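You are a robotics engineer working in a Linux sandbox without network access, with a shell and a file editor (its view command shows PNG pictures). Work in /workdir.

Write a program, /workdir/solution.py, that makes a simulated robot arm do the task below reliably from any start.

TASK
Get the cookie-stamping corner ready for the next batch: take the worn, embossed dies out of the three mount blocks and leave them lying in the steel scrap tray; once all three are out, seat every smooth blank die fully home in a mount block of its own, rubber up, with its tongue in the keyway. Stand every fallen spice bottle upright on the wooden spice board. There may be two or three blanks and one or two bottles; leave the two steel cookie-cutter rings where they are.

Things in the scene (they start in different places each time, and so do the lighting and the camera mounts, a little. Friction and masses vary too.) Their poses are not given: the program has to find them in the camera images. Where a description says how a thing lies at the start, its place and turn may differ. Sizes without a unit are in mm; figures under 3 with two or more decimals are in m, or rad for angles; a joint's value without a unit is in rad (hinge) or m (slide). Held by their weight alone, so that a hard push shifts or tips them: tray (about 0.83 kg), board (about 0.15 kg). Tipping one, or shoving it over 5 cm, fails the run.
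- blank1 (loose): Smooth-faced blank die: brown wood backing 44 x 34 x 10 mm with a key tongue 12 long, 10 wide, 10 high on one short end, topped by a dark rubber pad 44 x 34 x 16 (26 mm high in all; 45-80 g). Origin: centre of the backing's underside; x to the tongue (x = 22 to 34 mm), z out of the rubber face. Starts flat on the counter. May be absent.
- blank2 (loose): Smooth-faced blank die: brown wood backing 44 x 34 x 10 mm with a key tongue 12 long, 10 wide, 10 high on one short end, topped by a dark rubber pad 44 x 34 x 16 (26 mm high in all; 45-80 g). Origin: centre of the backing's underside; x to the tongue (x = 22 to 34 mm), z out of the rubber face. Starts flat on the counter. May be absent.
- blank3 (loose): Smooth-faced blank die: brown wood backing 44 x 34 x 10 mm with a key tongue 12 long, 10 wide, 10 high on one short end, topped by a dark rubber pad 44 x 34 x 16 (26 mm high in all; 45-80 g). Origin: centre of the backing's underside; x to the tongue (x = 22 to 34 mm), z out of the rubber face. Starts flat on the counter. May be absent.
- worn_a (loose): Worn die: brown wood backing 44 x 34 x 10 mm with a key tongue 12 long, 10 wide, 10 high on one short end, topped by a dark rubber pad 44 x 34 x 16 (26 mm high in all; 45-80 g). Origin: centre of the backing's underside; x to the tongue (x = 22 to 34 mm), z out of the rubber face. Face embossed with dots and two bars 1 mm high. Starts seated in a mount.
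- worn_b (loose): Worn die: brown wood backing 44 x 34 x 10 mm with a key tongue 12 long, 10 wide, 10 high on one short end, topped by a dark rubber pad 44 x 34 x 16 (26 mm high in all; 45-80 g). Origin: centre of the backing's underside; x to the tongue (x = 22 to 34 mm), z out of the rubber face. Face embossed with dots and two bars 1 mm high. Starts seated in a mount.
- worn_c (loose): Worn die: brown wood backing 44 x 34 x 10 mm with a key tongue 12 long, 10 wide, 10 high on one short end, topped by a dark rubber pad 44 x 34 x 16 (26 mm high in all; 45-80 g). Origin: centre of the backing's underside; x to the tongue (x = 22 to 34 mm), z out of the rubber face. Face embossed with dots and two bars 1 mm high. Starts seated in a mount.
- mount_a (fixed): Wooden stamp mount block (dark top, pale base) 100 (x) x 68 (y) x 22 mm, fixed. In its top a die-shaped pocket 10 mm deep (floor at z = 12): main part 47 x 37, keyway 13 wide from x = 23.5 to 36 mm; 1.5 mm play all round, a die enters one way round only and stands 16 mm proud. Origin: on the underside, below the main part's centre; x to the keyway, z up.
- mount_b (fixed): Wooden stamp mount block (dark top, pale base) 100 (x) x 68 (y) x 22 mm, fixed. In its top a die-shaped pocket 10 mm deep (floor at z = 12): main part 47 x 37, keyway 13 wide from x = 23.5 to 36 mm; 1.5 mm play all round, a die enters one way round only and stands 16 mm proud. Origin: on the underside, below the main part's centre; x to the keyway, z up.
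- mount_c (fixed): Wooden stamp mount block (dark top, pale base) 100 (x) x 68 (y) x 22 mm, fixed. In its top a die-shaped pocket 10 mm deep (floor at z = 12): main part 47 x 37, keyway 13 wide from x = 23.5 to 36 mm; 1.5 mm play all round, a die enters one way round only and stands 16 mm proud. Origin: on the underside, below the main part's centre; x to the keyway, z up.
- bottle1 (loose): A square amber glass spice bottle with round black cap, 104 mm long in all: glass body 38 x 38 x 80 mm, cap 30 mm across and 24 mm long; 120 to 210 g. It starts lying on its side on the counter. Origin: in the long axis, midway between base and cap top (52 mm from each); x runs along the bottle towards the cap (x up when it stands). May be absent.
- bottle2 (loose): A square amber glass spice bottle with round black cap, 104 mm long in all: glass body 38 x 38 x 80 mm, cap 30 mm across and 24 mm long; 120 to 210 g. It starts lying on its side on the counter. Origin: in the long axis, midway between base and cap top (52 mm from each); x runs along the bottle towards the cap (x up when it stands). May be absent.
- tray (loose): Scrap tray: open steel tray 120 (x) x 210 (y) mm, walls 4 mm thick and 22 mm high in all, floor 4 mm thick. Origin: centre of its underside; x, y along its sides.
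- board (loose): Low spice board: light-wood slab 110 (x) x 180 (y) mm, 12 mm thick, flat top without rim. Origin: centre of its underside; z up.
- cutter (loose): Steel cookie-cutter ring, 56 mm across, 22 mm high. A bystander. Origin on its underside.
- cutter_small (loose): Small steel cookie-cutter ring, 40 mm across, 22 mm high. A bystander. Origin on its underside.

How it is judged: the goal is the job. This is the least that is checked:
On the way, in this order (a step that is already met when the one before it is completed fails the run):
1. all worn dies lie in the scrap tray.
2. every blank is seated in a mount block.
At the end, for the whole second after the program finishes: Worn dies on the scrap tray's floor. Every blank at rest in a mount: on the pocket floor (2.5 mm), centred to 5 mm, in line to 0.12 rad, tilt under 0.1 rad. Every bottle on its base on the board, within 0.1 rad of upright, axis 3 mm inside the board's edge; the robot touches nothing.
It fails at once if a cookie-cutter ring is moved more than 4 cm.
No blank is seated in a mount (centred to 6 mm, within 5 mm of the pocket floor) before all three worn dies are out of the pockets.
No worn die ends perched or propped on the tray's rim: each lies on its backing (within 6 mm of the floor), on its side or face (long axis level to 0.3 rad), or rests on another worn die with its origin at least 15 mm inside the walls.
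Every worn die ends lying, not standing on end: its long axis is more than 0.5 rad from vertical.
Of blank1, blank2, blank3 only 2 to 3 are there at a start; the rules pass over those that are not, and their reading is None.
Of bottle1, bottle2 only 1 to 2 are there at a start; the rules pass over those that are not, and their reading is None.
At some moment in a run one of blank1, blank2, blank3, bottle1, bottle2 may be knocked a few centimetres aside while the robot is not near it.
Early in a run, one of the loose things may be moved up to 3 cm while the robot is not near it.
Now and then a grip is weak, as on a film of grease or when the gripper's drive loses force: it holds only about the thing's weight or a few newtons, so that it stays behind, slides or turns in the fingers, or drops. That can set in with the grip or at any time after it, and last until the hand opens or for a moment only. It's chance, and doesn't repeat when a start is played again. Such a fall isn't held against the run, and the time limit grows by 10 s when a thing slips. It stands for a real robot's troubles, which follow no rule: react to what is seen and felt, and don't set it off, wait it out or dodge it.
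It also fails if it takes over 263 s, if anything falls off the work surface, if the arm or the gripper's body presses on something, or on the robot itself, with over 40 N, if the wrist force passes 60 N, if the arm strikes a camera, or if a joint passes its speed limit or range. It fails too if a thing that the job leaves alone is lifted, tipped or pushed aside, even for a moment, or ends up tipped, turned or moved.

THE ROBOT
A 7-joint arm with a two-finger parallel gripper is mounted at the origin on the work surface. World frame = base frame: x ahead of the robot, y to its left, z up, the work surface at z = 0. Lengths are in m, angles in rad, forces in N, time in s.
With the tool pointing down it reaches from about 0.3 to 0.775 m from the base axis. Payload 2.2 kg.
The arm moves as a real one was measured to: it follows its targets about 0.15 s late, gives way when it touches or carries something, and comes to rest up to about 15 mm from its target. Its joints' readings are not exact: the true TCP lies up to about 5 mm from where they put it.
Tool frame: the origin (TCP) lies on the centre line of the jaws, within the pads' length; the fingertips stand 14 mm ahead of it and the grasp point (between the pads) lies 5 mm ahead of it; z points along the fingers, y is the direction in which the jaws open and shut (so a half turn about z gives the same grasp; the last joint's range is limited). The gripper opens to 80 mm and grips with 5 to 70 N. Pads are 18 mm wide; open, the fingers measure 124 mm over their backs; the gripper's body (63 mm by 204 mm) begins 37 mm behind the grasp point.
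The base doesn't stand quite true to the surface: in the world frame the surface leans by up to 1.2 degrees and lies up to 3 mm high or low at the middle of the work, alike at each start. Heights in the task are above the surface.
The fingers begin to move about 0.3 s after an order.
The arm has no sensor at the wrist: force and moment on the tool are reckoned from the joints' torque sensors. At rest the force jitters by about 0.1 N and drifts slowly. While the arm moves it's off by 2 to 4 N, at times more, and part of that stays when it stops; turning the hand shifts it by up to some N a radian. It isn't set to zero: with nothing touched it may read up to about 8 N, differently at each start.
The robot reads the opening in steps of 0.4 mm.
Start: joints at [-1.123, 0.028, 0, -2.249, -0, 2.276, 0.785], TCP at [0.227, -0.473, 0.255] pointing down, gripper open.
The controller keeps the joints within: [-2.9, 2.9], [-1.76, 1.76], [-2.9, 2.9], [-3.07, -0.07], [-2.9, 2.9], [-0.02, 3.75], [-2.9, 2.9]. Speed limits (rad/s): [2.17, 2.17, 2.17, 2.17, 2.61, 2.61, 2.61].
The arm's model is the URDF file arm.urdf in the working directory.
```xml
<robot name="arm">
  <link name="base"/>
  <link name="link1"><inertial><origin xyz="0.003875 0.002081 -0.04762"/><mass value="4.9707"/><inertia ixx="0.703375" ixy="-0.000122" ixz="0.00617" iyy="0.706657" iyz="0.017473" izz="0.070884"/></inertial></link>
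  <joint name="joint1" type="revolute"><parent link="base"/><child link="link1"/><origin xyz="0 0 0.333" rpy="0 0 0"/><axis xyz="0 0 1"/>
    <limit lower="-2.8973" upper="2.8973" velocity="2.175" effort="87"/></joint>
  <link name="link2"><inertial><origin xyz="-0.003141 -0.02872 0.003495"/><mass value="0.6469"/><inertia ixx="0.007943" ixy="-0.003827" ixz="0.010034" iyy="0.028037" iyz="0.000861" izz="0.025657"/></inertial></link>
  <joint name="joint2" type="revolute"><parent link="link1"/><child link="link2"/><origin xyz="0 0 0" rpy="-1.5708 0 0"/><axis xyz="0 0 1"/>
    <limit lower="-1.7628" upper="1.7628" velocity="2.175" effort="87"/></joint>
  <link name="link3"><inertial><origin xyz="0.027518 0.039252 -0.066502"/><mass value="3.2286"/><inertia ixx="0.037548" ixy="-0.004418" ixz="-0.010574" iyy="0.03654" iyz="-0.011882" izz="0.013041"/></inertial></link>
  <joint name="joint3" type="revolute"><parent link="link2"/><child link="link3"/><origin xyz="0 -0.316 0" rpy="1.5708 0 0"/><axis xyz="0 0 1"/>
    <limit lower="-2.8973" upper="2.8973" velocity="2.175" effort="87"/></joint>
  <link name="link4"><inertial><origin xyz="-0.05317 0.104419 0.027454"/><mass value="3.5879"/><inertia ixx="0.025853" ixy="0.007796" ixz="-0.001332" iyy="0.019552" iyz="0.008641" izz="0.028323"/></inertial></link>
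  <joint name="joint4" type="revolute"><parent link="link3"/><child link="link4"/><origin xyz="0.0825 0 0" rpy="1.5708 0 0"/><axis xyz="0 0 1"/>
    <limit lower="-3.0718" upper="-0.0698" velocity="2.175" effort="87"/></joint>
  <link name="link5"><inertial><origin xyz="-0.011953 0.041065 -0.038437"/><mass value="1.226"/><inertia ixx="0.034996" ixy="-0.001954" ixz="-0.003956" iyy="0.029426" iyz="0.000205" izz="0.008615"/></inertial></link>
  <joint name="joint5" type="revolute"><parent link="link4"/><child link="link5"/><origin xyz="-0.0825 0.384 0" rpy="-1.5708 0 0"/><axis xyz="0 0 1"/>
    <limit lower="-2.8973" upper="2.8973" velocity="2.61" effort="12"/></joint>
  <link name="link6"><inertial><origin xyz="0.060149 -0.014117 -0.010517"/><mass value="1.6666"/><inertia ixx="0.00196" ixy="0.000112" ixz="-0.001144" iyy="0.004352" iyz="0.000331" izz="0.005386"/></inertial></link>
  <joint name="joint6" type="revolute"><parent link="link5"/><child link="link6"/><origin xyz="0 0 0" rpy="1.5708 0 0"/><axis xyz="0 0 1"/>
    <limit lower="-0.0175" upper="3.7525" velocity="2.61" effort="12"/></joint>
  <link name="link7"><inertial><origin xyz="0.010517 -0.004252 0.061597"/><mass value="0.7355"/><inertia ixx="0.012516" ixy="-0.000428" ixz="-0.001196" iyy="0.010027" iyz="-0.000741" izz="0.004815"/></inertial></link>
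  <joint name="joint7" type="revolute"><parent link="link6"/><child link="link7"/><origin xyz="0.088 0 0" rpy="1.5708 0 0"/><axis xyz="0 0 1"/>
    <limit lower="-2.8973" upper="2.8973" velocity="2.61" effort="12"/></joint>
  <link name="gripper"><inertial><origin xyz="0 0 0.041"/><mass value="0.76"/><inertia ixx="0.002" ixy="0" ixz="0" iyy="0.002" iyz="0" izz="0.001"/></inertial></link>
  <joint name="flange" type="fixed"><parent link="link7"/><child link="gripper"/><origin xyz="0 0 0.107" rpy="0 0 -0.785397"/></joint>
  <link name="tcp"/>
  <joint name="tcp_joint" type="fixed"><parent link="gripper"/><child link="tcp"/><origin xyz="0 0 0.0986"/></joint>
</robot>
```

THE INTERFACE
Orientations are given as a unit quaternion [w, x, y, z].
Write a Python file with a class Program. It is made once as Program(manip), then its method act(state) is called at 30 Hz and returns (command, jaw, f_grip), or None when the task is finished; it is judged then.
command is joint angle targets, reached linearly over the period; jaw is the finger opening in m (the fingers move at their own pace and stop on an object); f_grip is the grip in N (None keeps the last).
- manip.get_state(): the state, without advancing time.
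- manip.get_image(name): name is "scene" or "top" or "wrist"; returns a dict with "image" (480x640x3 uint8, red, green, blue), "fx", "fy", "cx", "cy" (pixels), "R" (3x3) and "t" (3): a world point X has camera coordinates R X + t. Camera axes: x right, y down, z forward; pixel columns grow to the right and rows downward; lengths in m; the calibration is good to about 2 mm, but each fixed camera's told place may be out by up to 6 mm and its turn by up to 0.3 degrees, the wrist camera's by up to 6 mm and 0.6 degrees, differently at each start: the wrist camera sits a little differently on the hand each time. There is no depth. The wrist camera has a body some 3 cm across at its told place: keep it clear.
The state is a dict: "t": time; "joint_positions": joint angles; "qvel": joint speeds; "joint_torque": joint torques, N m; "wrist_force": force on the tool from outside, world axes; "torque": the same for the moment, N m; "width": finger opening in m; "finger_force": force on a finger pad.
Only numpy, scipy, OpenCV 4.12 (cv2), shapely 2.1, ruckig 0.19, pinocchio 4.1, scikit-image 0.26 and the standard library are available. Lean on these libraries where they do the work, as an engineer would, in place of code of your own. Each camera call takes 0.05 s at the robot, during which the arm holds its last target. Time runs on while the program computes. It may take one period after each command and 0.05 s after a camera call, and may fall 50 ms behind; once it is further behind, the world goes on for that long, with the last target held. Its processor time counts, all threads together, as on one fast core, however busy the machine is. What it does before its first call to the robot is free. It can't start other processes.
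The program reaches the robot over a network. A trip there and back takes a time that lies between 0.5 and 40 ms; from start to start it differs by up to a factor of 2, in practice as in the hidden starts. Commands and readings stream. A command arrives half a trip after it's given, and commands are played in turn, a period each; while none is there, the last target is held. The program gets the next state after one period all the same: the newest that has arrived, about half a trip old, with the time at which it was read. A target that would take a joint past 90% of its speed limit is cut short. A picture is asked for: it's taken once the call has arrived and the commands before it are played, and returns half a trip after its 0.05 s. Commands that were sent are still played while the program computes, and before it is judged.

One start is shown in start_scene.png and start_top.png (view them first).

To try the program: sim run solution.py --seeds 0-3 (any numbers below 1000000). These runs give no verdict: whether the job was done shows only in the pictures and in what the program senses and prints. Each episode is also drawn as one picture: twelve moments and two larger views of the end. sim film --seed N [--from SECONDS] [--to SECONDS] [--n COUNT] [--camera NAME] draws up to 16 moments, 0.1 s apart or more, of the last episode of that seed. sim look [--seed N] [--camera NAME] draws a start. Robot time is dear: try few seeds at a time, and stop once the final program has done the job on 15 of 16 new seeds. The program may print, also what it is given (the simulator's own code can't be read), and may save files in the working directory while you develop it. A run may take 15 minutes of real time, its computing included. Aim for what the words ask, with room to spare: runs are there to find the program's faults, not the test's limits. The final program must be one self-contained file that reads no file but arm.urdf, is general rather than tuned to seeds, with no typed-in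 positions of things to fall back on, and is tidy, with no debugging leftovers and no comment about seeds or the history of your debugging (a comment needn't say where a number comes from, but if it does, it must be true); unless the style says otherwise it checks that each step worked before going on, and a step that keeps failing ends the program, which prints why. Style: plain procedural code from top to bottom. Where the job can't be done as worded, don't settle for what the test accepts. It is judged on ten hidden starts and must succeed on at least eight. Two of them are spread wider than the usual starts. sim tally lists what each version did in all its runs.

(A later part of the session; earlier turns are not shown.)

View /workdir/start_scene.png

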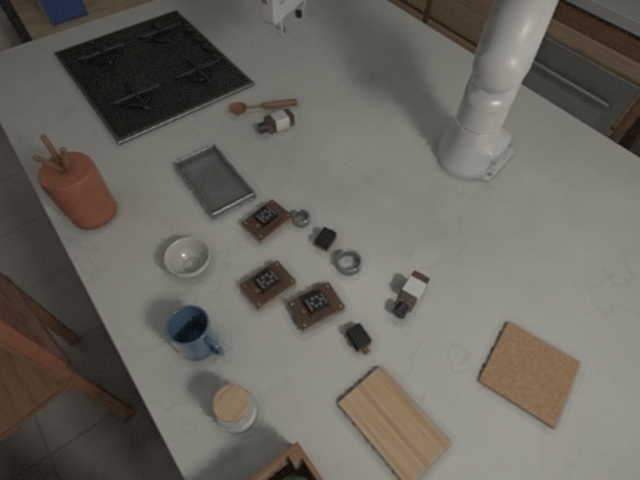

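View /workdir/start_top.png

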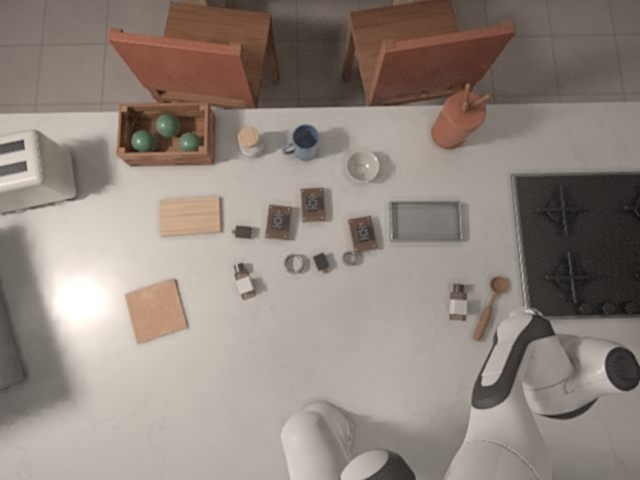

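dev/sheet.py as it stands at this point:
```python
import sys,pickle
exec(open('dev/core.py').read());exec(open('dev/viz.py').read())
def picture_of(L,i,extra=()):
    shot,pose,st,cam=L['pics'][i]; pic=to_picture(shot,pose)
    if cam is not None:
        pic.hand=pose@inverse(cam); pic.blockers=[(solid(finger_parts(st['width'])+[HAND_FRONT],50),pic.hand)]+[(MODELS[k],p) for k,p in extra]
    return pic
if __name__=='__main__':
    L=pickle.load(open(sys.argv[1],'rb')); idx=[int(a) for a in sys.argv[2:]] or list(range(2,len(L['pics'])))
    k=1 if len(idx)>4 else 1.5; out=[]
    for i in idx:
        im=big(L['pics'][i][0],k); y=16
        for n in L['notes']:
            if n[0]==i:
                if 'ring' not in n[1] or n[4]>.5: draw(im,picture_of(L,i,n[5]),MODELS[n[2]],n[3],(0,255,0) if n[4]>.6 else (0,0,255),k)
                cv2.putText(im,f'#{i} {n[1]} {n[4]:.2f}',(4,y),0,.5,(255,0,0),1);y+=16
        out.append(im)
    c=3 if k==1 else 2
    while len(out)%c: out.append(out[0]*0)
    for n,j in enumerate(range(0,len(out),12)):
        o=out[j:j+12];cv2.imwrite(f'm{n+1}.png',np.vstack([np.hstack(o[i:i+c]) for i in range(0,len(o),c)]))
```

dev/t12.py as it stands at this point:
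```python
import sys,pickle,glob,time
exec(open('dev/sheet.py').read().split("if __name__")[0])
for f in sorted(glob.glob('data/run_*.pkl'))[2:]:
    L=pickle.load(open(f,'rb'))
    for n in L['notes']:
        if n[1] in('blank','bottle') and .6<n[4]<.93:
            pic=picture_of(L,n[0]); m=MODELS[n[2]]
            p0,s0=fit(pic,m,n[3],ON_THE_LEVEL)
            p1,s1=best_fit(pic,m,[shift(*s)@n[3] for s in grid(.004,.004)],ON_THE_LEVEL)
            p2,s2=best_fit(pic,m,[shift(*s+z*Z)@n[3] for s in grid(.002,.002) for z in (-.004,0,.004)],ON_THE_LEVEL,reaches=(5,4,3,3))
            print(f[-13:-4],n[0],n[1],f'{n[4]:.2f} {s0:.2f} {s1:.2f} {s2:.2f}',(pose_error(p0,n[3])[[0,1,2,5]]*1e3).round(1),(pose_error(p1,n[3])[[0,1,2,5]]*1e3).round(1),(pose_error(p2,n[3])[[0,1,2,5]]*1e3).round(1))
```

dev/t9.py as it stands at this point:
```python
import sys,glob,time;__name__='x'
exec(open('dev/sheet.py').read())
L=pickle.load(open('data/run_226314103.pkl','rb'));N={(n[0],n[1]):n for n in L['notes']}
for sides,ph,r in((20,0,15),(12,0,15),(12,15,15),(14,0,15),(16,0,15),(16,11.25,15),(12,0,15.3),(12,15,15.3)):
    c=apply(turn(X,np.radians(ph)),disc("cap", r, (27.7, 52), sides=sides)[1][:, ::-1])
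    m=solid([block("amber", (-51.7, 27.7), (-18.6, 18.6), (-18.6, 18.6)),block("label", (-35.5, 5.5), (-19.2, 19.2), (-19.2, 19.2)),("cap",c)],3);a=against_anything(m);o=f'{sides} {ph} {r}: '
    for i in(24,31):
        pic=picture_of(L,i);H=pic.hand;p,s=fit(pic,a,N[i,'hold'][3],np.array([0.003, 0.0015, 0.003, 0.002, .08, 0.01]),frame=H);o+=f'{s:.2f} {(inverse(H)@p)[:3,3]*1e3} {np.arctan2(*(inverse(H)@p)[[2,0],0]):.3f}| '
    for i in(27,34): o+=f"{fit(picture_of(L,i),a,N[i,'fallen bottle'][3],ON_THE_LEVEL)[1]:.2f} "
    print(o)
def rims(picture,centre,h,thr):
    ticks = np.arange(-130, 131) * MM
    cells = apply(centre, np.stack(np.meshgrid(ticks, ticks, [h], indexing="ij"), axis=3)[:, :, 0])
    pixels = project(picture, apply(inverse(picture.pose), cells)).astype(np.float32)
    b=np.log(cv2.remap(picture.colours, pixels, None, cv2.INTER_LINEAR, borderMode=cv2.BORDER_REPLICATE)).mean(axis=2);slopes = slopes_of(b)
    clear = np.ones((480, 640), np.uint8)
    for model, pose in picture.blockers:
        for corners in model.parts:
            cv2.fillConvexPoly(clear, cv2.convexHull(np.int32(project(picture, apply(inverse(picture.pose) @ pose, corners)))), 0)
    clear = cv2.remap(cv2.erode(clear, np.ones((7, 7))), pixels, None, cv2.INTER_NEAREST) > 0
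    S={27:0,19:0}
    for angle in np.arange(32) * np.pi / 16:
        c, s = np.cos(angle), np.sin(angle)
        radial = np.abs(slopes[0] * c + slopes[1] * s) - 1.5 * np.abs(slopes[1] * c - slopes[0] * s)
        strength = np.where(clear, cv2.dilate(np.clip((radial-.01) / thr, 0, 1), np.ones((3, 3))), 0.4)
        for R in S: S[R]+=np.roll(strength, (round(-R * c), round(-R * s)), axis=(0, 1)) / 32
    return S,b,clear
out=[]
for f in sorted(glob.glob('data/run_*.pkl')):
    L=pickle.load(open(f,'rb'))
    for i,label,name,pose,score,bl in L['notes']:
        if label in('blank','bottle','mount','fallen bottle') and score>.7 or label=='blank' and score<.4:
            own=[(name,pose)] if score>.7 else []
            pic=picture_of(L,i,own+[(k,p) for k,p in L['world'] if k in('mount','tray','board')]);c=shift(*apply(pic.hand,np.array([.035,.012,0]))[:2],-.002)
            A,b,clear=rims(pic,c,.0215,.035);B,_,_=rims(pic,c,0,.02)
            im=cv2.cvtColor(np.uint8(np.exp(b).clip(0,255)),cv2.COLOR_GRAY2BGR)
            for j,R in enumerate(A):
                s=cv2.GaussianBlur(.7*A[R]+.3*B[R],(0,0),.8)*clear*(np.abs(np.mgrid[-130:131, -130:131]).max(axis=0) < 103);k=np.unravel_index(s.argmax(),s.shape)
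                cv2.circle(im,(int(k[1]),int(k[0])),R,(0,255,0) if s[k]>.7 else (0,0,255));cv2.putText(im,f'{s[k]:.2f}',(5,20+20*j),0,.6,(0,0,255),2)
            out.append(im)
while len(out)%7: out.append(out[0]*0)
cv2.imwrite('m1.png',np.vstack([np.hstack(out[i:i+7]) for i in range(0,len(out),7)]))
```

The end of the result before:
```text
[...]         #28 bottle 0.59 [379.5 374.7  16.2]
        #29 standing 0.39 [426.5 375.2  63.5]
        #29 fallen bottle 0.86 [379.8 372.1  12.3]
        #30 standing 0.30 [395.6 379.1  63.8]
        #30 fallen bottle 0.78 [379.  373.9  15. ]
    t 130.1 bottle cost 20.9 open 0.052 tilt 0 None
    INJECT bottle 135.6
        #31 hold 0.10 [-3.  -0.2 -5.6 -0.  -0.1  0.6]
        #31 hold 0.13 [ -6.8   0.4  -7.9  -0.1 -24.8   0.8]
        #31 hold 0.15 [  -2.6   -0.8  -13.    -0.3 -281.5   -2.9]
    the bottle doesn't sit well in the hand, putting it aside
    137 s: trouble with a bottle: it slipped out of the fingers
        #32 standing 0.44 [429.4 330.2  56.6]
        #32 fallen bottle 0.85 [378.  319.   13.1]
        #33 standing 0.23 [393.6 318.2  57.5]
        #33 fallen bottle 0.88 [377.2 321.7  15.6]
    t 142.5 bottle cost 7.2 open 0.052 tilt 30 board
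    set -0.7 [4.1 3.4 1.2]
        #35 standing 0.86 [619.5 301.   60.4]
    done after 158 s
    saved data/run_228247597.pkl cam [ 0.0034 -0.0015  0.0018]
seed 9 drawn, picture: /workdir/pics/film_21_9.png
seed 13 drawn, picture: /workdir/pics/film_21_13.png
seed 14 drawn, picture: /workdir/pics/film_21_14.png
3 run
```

```bash
cd /workdir; export OMP_NUM_THREADS=1; python dev/sheet.py data/run_228215129.pkl 1 2 13 28 21 24; cp m1.png m3.png; python dev/sheet.py data/run_228247597.pkl 12 24 28 30 33 14; cp m1.png m4.png; python dev/sheet.py data/run_228253214.pkl 19 25 30 35 36 37
```

View /workdir/m3.png

View /workdir/m4.png

View /workdir/m1.png

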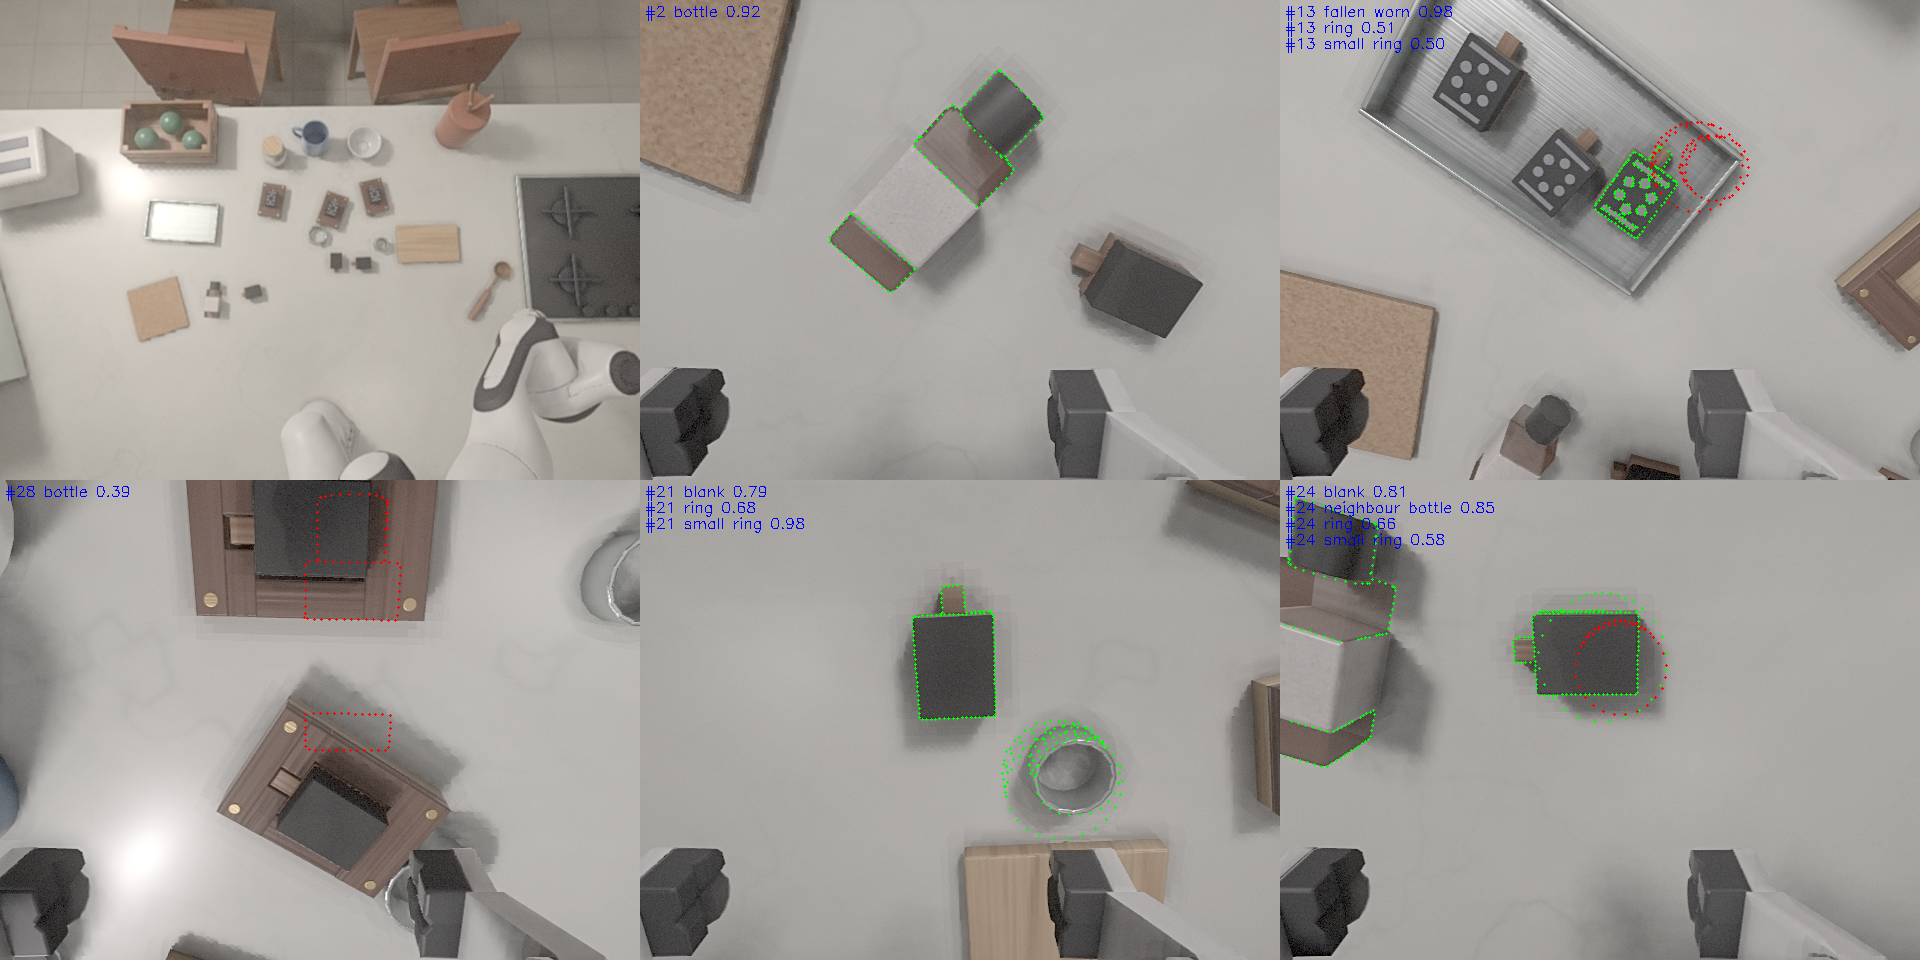

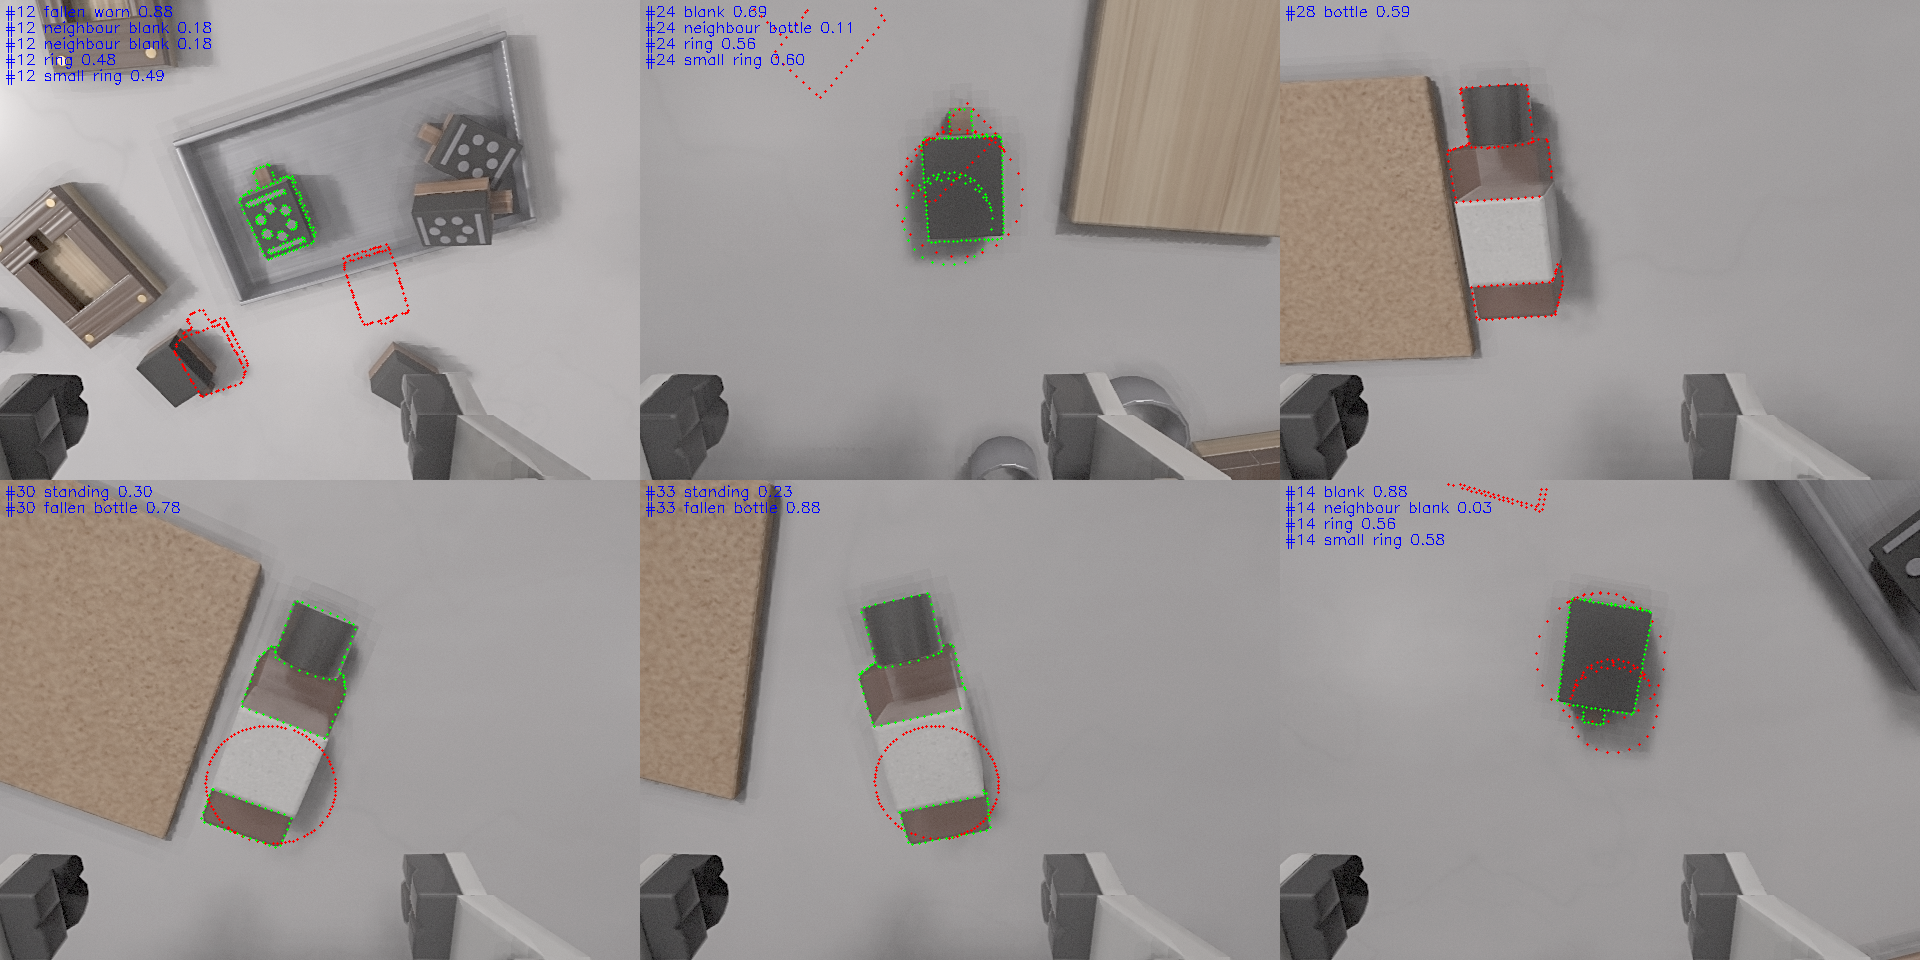

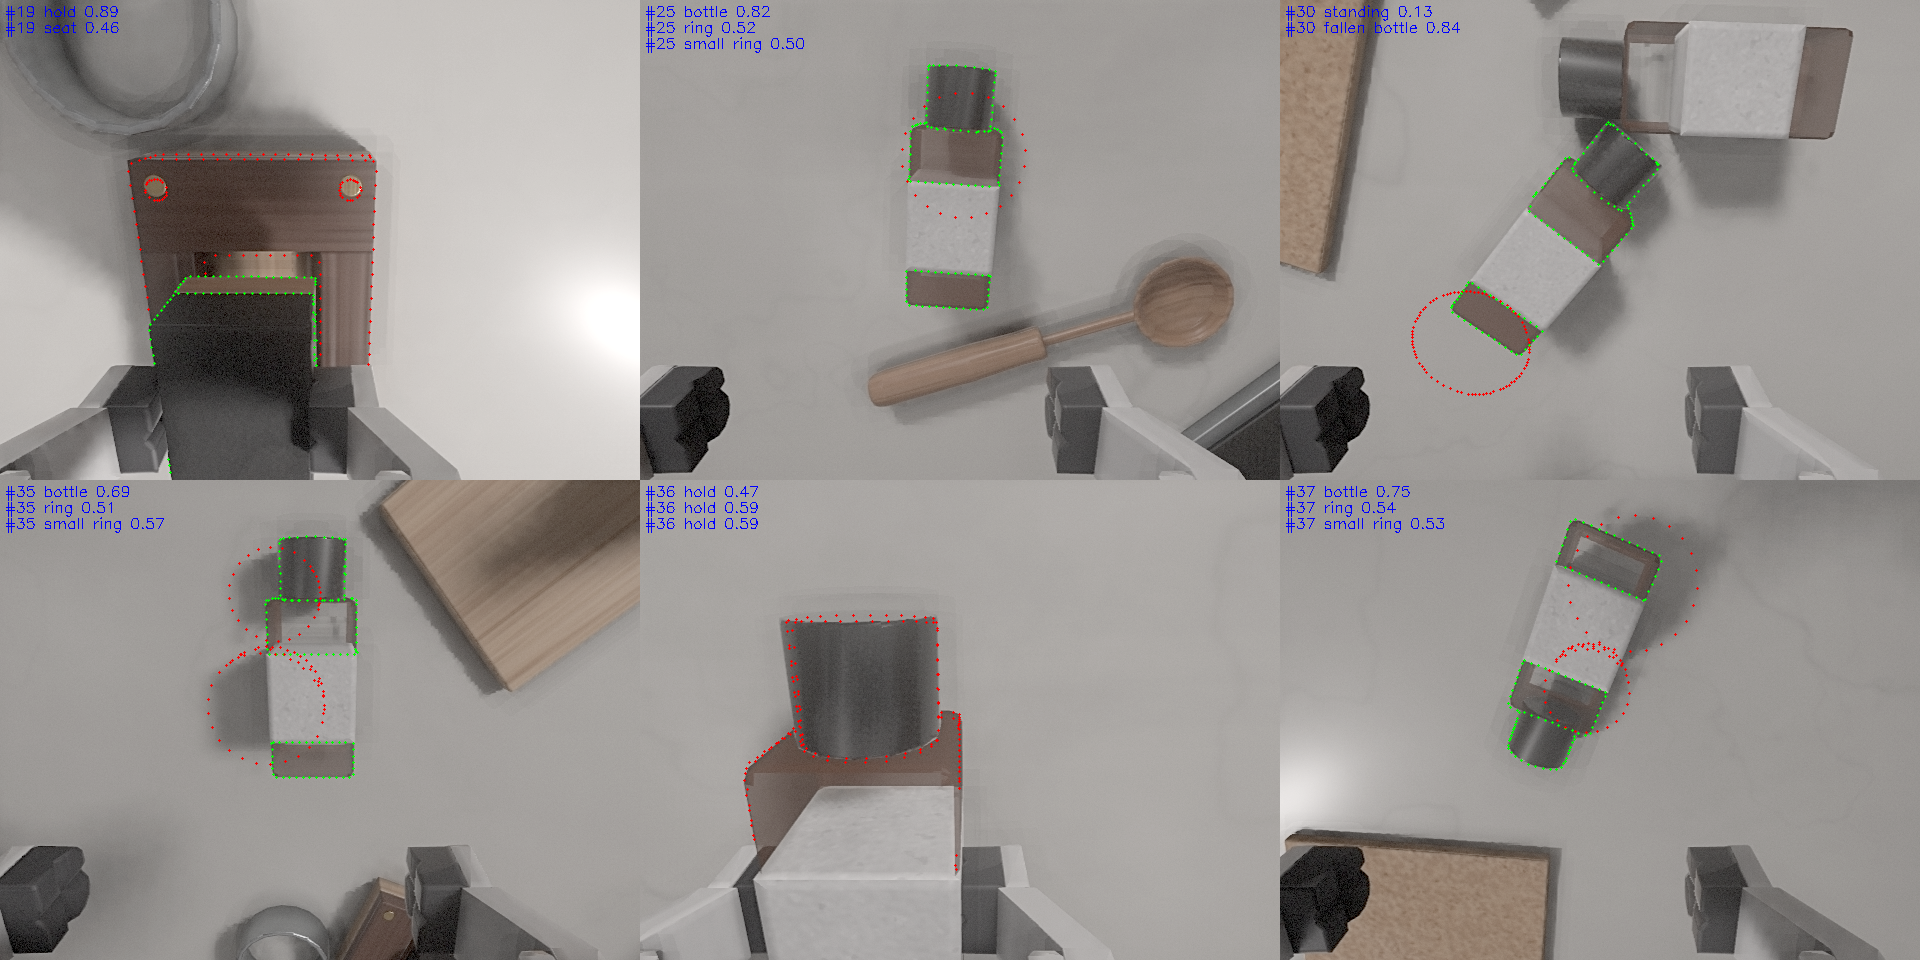

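```bash
cd /workdir; export OMP_NUM_THREADS=1; cat > dev/t15.py <<'EOF'
import sys,pickle,glob,time
exec(open('dev/sheet.py').read().split("if __name__")[0])
rows=[]
for f in sorted(glob.glob('data/run_*.pkl'))[2:]:
    L=pickle.load(open(f,'rb'))
    for n in L['notes']:
        if n[1] in('blank','bottle','fallen bottle') and n[4]>.38:
            pic=picture_of(L,n[0]); m=MODELS[n[2]]
            p,s=fit(pic,m,n[3],ON_THE_LEVEL); c=colour_match(pic,m,p)
            cam=(inverse(p)@pic.pose)[:3,3]*1e3
            rows.append((n[2],s,f"{f[-13:-4]} {n[0]} {n[1]} s={s:.2f} edges={s/(.6+.4*c):.2f} col={c:.2f} cam={cam.round(0)} z={p[2,3]*1e3:.0f}"))
for k in('blank','bottle'):
    for r in sorted(r for r in rows if r[0]==k)[:45]: print(r[2])
for r in sorted(r for r in rows if r[0]=='blank')[45:]: print(r[2])
EOF
python dev/t15.py
```

```text
228247597 24 blank s=0.69 edges=0.69 col=1.00 cam=[ 36.  -1. 209.] z=-1
227538528 17 blank s=0.75 edges=0.75 col=1.00 cam=[   6. -196.   31.] z=17
226831400 15 blank s=0.75 edges=0.75 col=1.00 cam=[ 24.  -7. 208.] z=1
227538528 15 blank s=0.75 edges=0.75 col=1.00 cam=[ 45.   1. 209.] z=1
228215129 21 blank s=0.78 edges=0.78 col=1.00 cam=[ 34.  -5. 208.] z=0
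228215129 24 blank s=0.80 edges=0.80 col=1.00 cam=[-11. -28. 207.] z=-1
227538528 32 blank s=0.81 edges=0.81 col=1.00 cam=[ 39. -15. 211.] z=-2
226314103 16 blank s=0.83 edges=0.83 col=1.00 cam=[-56.  34. 208.] z=-1
228247597 21 blank s=0.84 edges=0.84 col=1.00 cam=[-31.   7. 209.] z=1
227538528 25 blank s=0.84 edges=0.84 col=1.00 cam=[ 34.  -7. 211.] z=-1
227099861 24 blank s=0.86 edges=0.86 col=1.00 cam=[-39.  19. 212.] z=-3
228215129 16 blank s=0.86 edges=0.86 col=1.00 cam=[-32.  14. 204.] z=1
227099861 17 blank s=0.87 edges=0.87 col=1.00 cam=[-39.  11. 214.] z=-2
228247597 14 blank s=0.87 edges=0.87 col=1.00 cam=[-31.  -3. 207.] z=1
227708015 18 blank s=0.88 edges=0.88 col=1.00 cam=[-34.   4. 208.] z=2
226520138 17 blank s=0.89 edges=0.89 col=1.00 cam=[ 45.  -2. 212.] z=-1
226520138 14 blank s=0.90 edges=0.90 col=1.00 cam=[-38.   4. 214.] z=2
228253214 21 blank s=0.92 edges=0.92 col=1.00 cam=[ 30.  -7. 210.] z=-3
227699363 18 blank s=0.92 edges=0.92 col=1.00 cam=[-38.   5. 210.] z=-2
226768961 18 blank s=0.93 edges=0.93 col=1.00 cam=[ 32. -15. 206.] z=-1
227099861 16 blank s=0.93 edges=0.93 col=1.00 cam=[  7.  38. 215.] z=-1
226831400 16 blank s=0.93 edges=0.93 col=1.00 cam=[-299.   45.  303.] z=-5
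227708015 21 blank s=0.94 edges=0.94 col=1.00 cam=[ 30.  -7. 210.] z=-2
226831400 25 blank s=0.94 edges=0.94 col=1.00 cam=[-16.  19. 207.] z=-0
227099861 27 blank s=0.95 edges=0.95 col=1.00 cam=[-33.  17. 209.] z=0
226831400 22 blank s=0.95 edges=0.95 col=1.00 cam=[ 27. -22. 210.] z=-1
228215129 15 blank s=0.95 edges=0.95 col=1.00 cam=[-12.  72. 208.] z=-1
226768961 21 blank s=0.96 edges=0.96 col=1.00 cam=[ 31. -14. 210.] z=-0
226575005 24 blank s=0.96 edges=0.96 col=1.00 cam=[ 33. -13. 207.] z=-3
226575005 14 blank s=0.97 edges=0.97 col=1.00 cam=[ 77. -31. 207.] z=-1
227099861 20 blank s=0.97 edges=0.97 col=1.00 cam=[-31.  16. 215.] z=-3
226516910 19 blank s=0.98 edges=0.98 col=1.00 cam=[ 21.  -5. 211.] z=2
226831400 19 blank s=0.98 edges=0.98 col=1.00 cam=[ 31. -10. 209.] z=3
226314103 16 blank s=0.98 edges=0.98 col=1.00 cam=[-23.  15. 207.] z=0
228247597 17 blank s=0.98 edges=0.98 col=1.00 cam=[-29.   2. 208.] z=1
226722891 11 blank s=0.99 edges=0.99 col=1.00 cam=[-54. -97. 299.] z=-2
226768961 14 blank s=0.99 edges=0.99 col=1.00 cam=[-135.    1.  210.] z=-2
226314103 19 blank s=0.99 edges=0.99 col=1.00 cam=[-36.  10. 208.] z=-2
227699363 14 blank s=0.99 edges=0.99 col=1.00 cam=[-25.   9. 209.] z=1
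226768961 14 blank s=0.99 edges=0.99 col=1.00 cam=[-25.   9. 207.] z=1
226516910 16 blank s=0.99 edges=0.99 col=1.00 cam=[-20.  20. 213.] z=1
227538528 21 blank s=0.99 edges=0.99 col=1.00 cam=[  -9.   39. -187.] z=25
226575005 14 blank s=0.99 edges=0.99 col=1.00 cam=[ 35. -22. 207.] z=-1
227538528 31 blank s=0.99 edges=0.99 col=1.00 cam=[  6.  48. 214.] z=-3
226575005 24 blank s=1.00 edges=1.00 col=1.00 cam=[-160.  112.  205.] z=-0
228215129 35 fallen bottle s=0.34 edges=0.35 col=0.93 cam=[ 55. -25. 186.] z=54
228215129 32 fallen bottle s=0.35 edges=0.35 col=1.00 cam=[-121.   22.  238.] z=59
226575005 35 fallen bottle s=0.37 edges=0.61 col=0.00 cam=[182. -20.  57.] z=66
227099861 2 bottle s=0.37 edges=0.37 col=1.00 cam=[-120.   41.  203.] z=18
226575005 33 fallen bottle s=0.37 edges=0.62 col=0.00 cam=[188.  46. -20.] z=66
228215129 28 bottle s=0.38 edges=0.38 col=1.00 cam=[ 21.  10. 196.] z=20
228215129 30 fallen bottle s=0.42 edges=0.42 col=0.99 cam=[-88. -19. 210.] z=55
228215129 33 fallen bottle s=0.42 edges=0.44 col=0.86 cam=[-51.  28. 198.] z=48
226314103 25 bottle s=0.43 edges=0.43 col=1.00 cam=[207.  27. -24.] z=67
228215129 34 fallen bottle s=0.46 edges=0.46 col=0.96 cam=[-206.   17.  173.] z=58
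227538528 2 bottle s=0.47 edges=0.48 col=0.98 cam=[-11.  27. 200.] z=20
226516910 26 fallen bottle s=0.56 edges=0.56 col=0.98 cam=[185. -67.  10.] z=63
226314103 32 bottle s=0.57 edges=0.59 col=0.88 cam=[207.  -9. -33.] z=66
226575005 34 fallen bottle s=0.66 edges=0.66 col=1.00 cam=[227. -29. -11.] z=69
228253214 35 bottle s=0.68 edges=0.77 col=0.69 cam=[ 33.  -6. 201.] z=17
226516910 27 fallen bottle s=0.70 edges=0.70 col=1.00 cam=[238.  19.  20.] z=61
226516910 28 fallen bottle s=0.71 edges=0.71 col=1.00 cam=[190.  34.  49.] z=60
228215129 29 fallen bottle s=0.71 edges=0.71 col=1.00 cam=[212.   3. -12.] z=88
226520138 26 fallen bottle s=0.73 edges=0.73 col=1.00 cam=[197.  23.  49.] z=64
226314103 33 fallen bottle s=0.74 edges=0.74 col=1.00 cam=[232.  11.  32.] z=65
228253214 37 bottle s=0.75 edges=0.88 col=0.62 cam=[-36.   1. 195.] z=19
226520138 23 fallen bottle s=0.76 edges=0.76 col=1.00 cam=[190.  56. -16.] z=65
226314103 26 fallen bottle s=0.76 edges=0.76 col=1.00 cam=[230.  15.  25.] z=66
226314103 27 fallen bottle s=0.77 edges=0.77 col=1.00 cam=[162.  24.  52.] z=65
228247597 30 fallen bottle s=0.78 edges=0.78 col=1.00 cam=[ 60.   0. 189.] z=15
228247597 28 bottle s=0.79 edges=0.79 col=1.00 cam=[ 41. -50. 201.] z=16
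226314103 34 fallen bottle s=0.80 edges=0.80 col=1.00 cam=[161.  17.  56.] z=65
226314103 29 fallen bottle s=0.81 edges=0.81 col=1.00 cam=[ 67. -30. 288.] z=10
227778899 29 bottle s=0.81 edges=0.81 col=1.00 cam=[ 30.  -2. 194.] z=19
228253214 25 bottle s=0.82 edges=0.82 col=1.00 cam=[ 37.  -4. 197.] z=22
226520138 21 bottle s=0.82 edges=0.82 col=1.00 cam=[ 25.   1. 203.] z=22
228253214 30 fallen bottle s=0.84 edges=0.84 col=1.00 cam=[ 56.  24. 186.] z=15
227778899 27 bottle s=0.86 edges=0.86 col=1.00 cam=[ 30.  -6. 193.] z=22
228247597 32 fallen bottle s=0.87 edges=0.87 col=1.00 cam=[ 62. -88. 286.] z=13
228253214 29 fallen bottle s=0.87 edges=0.87 col=1.00 cam=[ 56.  30. 279.] z=15
227099861 31 bottle s=0.87 edges=0.87 col=1.00 cam=[ 34. -18. 200.] z=18
226520138 24 bottle s=0.87 edges=0.87 col=1.00 cam=[-39.   5. 204.] z=17
228247597 29 fallen bottle s=0.87 edges=0.87 col=1.00 cam=[ 65. -40. 285.] z=12
226831400 33 fallen bottle s=0.88 edges=0.88 col=1.00 cam=[ -6. -66. 176.] z=20
228247597 33 fallen bottle s=0.88 edges=0.88 col=1.00 cam=[ 49. -30. 186.] z=16
226516910 24 bottle s=0.88 edges=0.88 col=1.00 cam=[ 30.  -6. 202.] z=17
227699363 23 bottle s=0.89 edges=0.89 col=1.00 cam=[ 30. -34. 194.] z=20
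226314103 30 fallen bottle s=0.89 edges=0.89 col=1.00 cam=[ 35.  44. 208.] z=16
228215129 2 bottle s=0.91 edges=0.91 col=1.00 cam=[ 33.  15. 199.] z=17
226768961 25 bottle s=0.91 edges=0.91 col=1.00 cam=[ 21. -87. 201.] z=18
226575005 27 blank s=1.00 edges=1.00 col=1.00 cam=[ 32. -11. 204.] z=1
227538528 23 blank s=1.00 edges=1.00 col=1.00 cam=[   8. -194.   42.] z=15
227538528 28 blank s=1.00 edges=1.00 col=1.00 cam=[-24.  -5. 210.] z=1
227699363 15 blank s=1.00 edges=1.00 col=1.00 cam=[-30.   8. 208.] z=1
227778899 17 blank s=1.00 edges=1.00 col=1.00 cam=[ 21. -13. 206.] z=1
228253214 18 blank s=1.00 edges=1.00 col=1.00 cam=[-32.   3. 207.] z=2
```

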